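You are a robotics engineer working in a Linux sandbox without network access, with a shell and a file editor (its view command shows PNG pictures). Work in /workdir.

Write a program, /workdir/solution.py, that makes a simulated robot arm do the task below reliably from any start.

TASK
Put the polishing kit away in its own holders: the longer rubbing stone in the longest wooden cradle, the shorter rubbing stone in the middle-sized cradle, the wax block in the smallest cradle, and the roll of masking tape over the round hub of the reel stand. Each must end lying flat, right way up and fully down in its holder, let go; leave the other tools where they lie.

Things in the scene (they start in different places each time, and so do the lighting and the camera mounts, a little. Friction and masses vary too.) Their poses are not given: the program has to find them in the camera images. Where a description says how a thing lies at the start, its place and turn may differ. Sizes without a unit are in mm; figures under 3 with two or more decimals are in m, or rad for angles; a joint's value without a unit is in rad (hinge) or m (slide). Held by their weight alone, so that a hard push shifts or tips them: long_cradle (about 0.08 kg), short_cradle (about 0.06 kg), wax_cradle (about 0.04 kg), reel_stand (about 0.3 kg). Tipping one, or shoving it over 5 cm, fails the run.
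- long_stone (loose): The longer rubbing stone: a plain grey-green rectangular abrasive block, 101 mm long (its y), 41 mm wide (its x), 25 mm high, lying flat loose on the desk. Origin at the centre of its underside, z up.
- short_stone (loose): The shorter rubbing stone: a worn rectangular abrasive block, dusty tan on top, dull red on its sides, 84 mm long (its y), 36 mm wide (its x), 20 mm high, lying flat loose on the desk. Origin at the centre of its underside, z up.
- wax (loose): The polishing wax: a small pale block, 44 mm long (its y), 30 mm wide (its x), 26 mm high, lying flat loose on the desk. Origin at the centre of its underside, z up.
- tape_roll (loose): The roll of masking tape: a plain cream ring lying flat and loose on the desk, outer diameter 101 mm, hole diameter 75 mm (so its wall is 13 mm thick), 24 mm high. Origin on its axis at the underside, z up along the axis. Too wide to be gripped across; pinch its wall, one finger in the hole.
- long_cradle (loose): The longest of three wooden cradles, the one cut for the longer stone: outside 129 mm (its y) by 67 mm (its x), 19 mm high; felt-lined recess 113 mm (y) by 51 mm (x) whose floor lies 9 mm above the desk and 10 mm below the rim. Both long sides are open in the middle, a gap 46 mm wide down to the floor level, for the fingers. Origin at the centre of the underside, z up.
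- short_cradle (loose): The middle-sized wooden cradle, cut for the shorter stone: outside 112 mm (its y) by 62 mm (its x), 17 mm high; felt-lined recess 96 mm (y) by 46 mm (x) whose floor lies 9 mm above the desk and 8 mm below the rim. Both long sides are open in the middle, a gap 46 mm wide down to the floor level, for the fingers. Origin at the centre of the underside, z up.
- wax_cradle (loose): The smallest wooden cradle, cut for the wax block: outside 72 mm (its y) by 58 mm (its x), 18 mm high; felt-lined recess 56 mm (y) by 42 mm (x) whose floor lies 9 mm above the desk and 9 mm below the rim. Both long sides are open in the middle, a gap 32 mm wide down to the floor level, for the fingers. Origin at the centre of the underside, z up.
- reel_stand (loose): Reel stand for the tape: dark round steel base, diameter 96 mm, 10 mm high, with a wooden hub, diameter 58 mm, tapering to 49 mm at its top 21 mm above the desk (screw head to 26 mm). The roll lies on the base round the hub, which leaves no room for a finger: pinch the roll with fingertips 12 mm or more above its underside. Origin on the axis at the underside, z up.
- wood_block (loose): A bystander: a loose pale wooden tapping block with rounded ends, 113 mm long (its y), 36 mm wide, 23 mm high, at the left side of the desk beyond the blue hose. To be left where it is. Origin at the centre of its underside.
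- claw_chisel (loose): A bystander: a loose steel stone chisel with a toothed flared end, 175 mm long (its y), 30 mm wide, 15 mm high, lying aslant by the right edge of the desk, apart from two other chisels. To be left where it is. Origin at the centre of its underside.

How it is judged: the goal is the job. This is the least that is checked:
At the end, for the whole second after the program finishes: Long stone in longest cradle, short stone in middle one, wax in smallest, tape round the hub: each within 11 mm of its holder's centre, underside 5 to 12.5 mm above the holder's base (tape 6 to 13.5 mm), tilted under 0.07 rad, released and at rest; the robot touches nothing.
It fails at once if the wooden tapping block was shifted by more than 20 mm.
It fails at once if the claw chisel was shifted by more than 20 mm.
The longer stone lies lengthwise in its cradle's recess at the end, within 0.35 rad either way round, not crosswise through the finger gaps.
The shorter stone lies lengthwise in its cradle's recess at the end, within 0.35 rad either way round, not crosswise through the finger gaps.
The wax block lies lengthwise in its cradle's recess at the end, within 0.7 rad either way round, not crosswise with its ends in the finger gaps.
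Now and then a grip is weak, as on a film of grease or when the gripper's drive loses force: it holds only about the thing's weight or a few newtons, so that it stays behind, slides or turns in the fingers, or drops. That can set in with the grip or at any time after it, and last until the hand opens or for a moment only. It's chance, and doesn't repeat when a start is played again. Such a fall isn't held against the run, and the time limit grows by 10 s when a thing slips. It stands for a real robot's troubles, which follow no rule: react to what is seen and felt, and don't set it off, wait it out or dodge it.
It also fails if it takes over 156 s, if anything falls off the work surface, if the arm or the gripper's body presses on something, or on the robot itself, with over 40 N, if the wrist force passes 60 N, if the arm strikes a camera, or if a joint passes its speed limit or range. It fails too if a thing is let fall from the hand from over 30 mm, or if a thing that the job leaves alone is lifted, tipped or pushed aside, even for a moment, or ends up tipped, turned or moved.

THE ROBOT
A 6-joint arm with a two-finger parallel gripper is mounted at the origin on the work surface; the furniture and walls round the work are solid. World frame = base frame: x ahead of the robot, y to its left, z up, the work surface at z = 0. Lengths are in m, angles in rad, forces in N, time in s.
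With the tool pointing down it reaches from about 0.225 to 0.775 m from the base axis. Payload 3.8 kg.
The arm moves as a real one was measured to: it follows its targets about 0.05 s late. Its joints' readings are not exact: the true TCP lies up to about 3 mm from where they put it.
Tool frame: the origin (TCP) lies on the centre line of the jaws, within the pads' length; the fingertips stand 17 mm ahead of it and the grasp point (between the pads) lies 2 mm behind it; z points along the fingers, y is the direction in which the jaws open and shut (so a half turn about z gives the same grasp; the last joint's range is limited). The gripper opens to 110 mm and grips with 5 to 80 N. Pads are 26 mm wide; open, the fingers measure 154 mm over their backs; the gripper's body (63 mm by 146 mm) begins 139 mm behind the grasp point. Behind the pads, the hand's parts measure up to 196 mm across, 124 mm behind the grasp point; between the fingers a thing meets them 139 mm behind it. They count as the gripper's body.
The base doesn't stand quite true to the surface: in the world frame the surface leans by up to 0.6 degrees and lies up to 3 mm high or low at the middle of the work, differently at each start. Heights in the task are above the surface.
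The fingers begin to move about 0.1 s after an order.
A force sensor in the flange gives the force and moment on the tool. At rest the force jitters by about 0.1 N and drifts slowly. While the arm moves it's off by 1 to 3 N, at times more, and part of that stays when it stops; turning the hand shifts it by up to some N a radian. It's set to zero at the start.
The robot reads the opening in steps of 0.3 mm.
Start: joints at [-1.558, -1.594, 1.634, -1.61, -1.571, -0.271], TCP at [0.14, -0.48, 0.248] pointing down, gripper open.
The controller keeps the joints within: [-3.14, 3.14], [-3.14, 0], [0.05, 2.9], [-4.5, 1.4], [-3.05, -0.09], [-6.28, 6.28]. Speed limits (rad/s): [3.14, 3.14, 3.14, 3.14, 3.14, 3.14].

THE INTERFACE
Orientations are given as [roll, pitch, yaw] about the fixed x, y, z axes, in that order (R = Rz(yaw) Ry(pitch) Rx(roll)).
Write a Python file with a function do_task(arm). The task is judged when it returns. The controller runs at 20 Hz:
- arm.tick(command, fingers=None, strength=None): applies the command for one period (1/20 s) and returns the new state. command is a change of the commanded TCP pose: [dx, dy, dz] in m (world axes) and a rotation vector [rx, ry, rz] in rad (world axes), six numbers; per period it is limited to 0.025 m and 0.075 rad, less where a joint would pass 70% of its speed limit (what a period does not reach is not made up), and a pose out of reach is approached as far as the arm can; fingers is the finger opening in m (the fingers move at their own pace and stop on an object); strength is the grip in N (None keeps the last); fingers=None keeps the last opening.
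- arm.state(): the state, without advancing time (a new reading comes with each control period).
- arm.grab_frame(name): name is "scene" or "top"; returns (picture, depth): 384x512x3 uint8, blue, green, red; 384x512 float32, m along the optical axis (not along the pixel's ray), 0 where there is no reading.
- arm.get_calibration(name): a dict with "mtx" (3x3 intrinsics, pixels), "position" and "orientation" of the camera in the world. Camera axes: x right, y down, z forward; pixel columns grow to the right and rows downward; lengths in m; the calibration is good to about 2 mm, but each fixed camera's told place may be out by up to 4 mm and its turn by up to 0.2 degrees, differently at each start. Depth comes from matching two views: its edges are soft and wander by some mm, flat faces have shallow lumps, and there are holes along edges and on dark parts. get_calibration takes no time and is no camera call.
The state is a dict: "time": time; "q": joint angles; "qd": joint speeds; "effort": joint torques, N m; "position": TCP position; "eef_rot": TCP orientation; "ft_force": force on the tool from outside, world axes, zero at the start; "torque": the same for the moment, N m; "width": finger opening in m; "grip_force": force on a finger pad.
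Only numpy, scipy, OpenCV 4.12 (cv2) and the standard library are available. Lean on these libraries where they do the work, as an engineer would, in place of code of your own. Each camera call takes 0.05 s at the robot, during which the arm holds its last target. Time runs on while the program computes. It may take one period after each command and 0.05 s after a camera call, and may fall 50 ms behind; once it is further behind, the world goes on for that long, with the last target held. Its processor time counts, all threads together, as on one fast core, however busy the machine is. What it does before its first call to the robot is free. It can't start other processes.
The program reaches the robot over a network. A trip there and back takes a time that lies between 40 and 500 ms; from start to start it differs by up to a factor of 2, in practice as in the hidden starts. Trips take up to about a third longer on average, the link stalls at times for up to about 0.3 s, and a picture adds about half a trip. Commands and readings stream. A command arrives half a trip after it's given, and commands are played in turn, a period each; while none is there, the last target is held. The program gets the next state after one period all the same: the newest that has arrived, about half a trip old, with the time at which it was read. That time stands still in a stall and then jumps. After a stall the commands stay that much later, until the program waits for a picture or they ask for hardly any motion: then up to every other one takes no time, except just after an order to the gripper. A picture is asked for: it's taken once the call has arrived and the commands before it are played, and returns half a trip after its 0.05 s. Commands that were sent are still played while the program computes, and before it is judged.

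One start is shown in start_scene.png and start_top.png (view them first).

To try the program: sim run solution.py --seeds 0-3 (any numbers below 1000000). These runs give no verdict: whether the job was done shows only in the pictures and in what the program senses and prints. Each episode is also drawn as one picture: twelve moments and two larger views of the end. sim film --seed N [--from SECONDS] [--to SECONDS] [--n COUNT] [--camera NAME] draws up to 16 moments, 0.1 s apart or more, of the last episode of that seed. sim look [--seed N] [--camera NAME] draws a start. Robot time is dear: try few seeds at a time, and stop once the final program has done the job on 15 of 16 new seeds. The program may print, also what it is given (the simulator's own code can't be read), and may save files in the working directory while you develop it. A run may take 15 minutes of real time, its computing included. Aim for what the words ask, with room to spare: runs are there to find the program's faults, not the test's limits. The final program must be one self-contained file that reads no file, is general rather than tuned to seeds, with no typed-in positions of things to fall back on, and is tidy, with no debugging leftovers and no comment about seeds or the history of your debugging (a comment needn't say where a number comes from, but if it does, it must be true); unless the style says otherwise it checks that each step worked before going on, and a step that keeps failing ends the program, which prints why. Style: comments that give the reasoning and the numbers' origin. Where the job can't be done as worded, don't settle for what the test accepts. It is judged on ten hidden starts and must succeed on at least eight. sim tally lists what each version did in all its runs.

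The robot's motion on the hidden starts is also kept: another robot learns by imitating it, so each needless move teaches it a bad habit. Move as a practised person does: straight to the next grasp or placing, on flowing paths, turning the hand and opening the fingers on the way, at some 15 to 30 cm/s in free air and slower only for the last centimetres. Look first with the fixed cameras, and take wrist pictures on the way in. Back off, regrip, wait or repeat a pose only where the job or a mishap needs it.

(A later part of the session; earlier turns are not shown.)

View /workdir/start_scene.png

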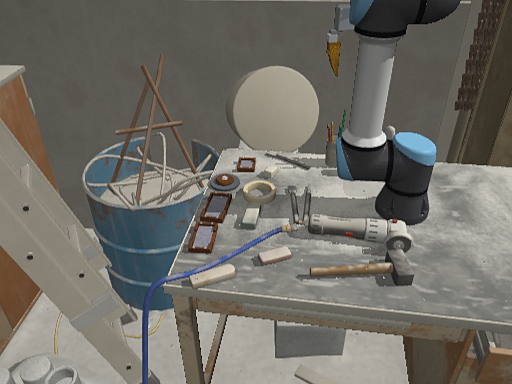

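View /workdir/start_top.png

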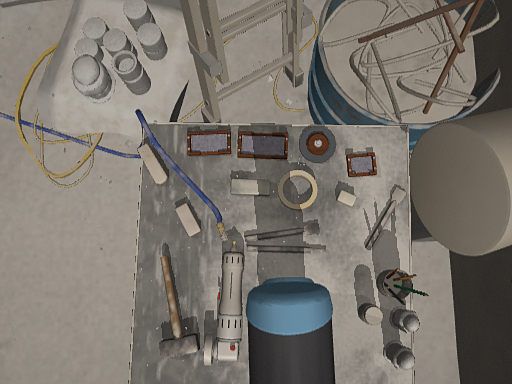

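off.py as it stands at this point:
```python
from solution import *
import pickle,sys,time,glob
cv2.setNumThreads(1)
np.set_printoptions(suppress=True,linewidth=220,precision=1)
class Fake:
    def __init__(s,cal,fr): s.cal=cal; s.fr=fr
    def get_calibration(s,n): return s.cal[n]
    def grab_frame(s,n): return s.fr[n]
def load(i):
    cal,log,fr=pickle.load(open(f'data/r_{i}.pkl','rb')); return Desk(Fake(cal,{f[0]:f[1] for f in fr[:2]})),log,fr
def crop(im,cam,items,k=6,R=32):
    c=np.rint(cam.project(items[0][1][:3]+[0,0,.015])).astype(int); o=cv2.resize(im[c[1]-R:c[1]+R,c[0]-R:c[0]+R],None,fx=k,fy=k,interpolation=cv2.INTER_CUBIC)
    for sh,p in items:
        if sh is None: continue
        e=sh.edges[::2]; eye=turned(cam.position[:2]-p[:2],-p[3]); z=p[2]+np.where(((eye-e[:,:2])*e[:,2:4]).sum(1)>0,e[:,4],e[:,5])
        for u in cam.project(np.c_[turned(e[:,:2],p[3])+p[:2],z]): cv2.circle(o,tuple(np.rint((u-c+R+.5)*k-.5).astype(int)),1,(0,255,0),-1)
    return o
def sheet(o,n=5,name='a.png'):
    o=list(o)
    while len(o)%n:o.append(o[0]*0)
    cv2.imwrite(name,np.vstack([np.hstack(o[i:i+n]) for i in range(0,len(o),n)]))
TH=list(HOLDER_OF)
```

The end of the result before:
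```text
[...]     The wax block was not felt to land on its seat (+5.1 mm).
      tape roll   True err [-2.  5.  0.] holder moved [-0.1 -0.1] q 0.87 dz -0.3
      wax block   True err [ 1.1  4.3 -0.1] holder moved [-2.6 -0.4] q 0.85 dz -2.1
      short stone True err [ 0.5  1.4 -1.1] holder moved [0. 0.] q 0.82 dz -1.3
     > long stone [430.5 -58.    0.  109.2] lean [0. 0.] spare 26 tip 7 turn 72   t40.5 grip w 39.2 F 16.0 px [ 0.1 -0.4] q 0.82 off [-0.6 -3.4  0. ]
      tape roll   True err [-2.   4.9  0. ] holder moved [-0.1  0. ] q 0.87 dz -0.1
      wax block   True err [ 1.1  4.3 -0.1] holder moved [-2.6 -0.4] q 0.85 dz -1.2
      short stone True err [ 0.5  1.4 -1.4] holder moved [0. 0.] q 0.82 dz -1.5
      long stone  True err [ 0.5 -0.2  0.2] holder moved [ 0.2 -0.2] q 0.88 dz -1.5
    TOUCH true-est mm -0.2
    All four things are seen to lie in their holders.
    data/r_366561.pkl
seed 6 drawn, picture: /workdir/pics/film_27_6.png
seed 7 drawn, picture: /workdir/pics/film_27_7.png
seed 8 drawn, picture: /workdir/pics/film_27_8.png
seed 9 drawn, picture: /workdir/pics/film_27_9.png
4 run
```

```bash
cd /workdir; cat > t10.py <<'E'
from off import *
for i in sys.argv[1:]:
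    cal,log,fr=pickle.load(open(f'data/r_{i}.pkl','rb'))
    for k,(d,f,s) in enumerate(log):
        if f==0 and k+60<len(log) and .009<log[k+8][2]['width']<.019:
            w=[log[j][2] for j in range(k+12,k+60,2)]; print(i,'t%.1f'%s['time'],'w',*['%.1f'%(x['width']*1e3) for x in w]); print('         rise',*['%4.0f'%((x['position'][2]-w[0]['position'][2])*1e3) for x in w])
E
python3 t10.py 385195 473662 922444 948922 170510 529027 281967 940225 366561
cat > t11.py <<'E'
from off import *
o=[]
for i in sys.argv[1:]:
    D,log,fr=load(i); k=[k for k,f in enumerate(fr) if f[0]=='top'][-1]; A=TopView(D.top,*fr[k][1])
    print(i,[round(float(A.tint(t,fit_edges([A],t.face,D.pose[HOLDER_OF[t]]+[0,0,.009,0],7*MM,False)[0])-D.tint[t]),3) for t in TH[:3]])
    c=D.top.project(np.array([.54,-.02,.02])); c2=D.scene.project(np.array([.54,.02,.02]))
    a=cv2.resize(cv2.getRectSubPix(fr[k][1][0],(240,56),tuple(c.round()+.5)),None,fx=2.5,fy=2.5,interpolation=2); b=cv2.resize(cv2.getRectSubPix(fr[k+1][1][0],(68,120),tuple(c2.round()+.5)),None,fx=5,fy=5,interpolation=2)
    o.append(np.hstack([np.rot90(a),b]))
sheet(o,4)
E
python3 t11.py 281967 940225 529027 366561; sim film --seed 8 --from 12.5 --to 13.6 --n 12 --camera scene
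```

View /workdir/a.png

```text
385195 t21.5 w 14.4 14.4 14.4 14.4 14.4 14.4 14.4 14.4 14.4 14.4 14.4 14.4 14.4 14.4 14.4 14.4 14.4 14.4 14.4 14.4 14.4 14.4 14.4 14.4
         rise    0    0    2    7   19   36   47   55   58   60   61   62   63   64   65   66   67   67   67   66   64   63   62   61
473662 t14.6 w 12.7 12.7 12.7 12.7 12.7 12.7 12.7 12.7 12.7 12.7 12.7 12.7 12.7 12.7 12.7 12.7 12.7 12.7 12.7 12.7 12.7 12.7 12.7 12.7
         rise    0    0    2    6   11   24   37   46   48   51   54   54   51   51   41   38   30   19   16   11   10   10   10   10
922444 t16.2 w 14.1 14.1 14.1 14.1 14.1 14.1 14.1 14.1 14.1 14.1 14.1 14.1 14.1 14.1 14.1 14.1 14.1 14.1 14.1 14.1 14.1 14.1 14.1 14.1
         rise    0    0    3    8   18   33   44   53   56   60   62   64   64   62   60   57   49   40   33   21   15   12   12   12
948922 t17.9 w 14.7 14.7 14.7 12.7 12.4 12.4 12.4 12.4 12.4 12.4 12.4 12.4 12.4 12.4 12.4 12.4 12.4 12.7 13.0 13.0 13.0 22.3 23.7 24.0
         rise    0    0    1    4   11   24   36   45   49   52   51   49   44   36   26   19   12   11   10   10   10    8    8   10
170510 t10.2 w 12.7 12.7 12.7 12.7 11.8 1.1 0.6 0.6 0.6 0.6 0.6 0.6 0.6 0.6 0.6 0.6 0.6 0.6 0.6 0.6 0.6 0.6 0.6 0.6
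         rise    0    0    0    3    9   24   37   57   57   57   57   58   62   66   75   90  100  110  122  133  142  150  165  176
170510 t24.7 w 12.7 12.7 12.7 12.7 12.7 12.7 12.7 12.7 12.7 12.7 12.7 12.7 12.7 12.7 12.7 12.7 12.7 12.7 12.7 12.7 12.7 12.7 12.7 12.7
         rise    0    0    1    4   10   20   26   44   50   56   56   55   50   42   33   21   16   12   12   10   11   11   11   11
529027 t11.4 w 12.4 12.4 12.4 11.6 2.5 0.6 0.6 0.6 0.6 0.6 0.6 0.6 0.6 0.6 0.6 0.6 0.6 0.6 0.6 0.6 0.6 0.6 0.6 0.6
         rise    0    0    3   10   18   25   44   44   44   45   47   59   68   83  104  114  138  159  169  185  207  221  233  240
529027 t28.7 w 0.6 0.6 0.6 0.6 0.6 0.6 0.6 0.6 0.6 0.6 0.6 0.6 0.6 0.6 0.6 0.6 0.6 0.6 0.6 0.6 0.6 0.6 0.6 0.6
         rise    0    3    7    8   12   20   29   42   55   67   80   93  102  112  126  136  150  161  176  187  198  207  214  214
529027 t35.2 w 13.8 13.5 13.0 5.6 1.1 0.6 0.6 0.6 0.6 0.6 0.6 9.6 31.9 39.2 39.8 40.0 40.0 40.0 40.0 40.0 40.0 12.7 12.7 12.7
         rise    0    1    4   10   17   41   41   41   41   41   40   38   35   29   25   13    6    2    1   -0   -0   -0   -0   -0
529027 t38.4 w 12.7 12.7 12.7 12.7 12.7 12.7 12.7 12.7 12.7 12.7 12.7 12.7 12.7 12.7 12.7 12.7 12.7 12.7 12.7 12.7 12.7 12.7 12.7 12.7
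         rise    0    1    3   11   17   17   33   34   36   39   42   43   45   45   44   38   33   29   28   26   25   24   22   21
281967 t21.3 w 13.3 13.3 13.3 13.3 13.3 13.3 13.3 13.3 13.3 13.3 13.3 13.3 13.3 13.3 13.3 13.3 13.3 15.8 16.6 13.3 13.3 13.3 13.3 13.3
         rise    0    0    2    9   16   24   27   29   30   32   34   35   37   38   39   40   42   44   44   44   40   36   30   27
281967 t23.8 w 13.3 13.3 13.3 13.3 13.3 13.3 13.3 13.3 13.3 13.3 13.3 13.3 13.3 13.0 13.3 13.3 13.3 13.3 23.4 24.0 24.0 24.0 24.0 24.0
         rise    0   -6  -11  -12  -14  -15  -16  -18  -18  -20  -22  -24  -25  -28  -29  -29  -29  -29  -31  -31  -29  -27  -17   -8
281967 t39.4 w 0.6 0.6 0.6 0.6 0.6 0.6 0.6 0.6 0.6 0.6 0.6 0.6 0.6 0.6 0.6 0.6 0.6 0.6 0.6 0.6 0.6 0.6 0.6 0.6
         rise    0    2    6    7    8   16   28   40   45   64   76   89  101  109  120  137  149  161  175  188  198  208  208  208
940225 t20.7 w 14.1 14.1 14.1 14.1 14.1 14.1 14.1 14.1 14.1 14.1 14.1 14.1 14.1 14.1 14.1 14.1 14.1 14.1 14.1 14.1 14.1 14.1 14.1 14.1
         rise    0    0    2    4   15   20   21   30   32   34   35   37   39   40   41   43   45   46   47   48   49   46   42   37
366561 t15.1 w 14.7 14.7 14.7 14.7 14.7 14.7 14.7 14.7 14.7 14.7 14.7 14.7 14.7 14.7 14.7 14.7 14.7 14.7 14.7 14.7 14.7 14.7 14.7 14.7
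         rise    0   -0    0    1    7   18   30   40   48   52   55   56   55   53   47   41   34   29   27   27   26   23   22   21
281967 [0.001, -0.001, 0.001]
940225 [-0.002, -0.0, 0.003]
529027 [0.008, -0.002, -0.01]
366561 [-0.004, -0.002, -0.001]
picture: /workdir/pics/part_1_8.png
```

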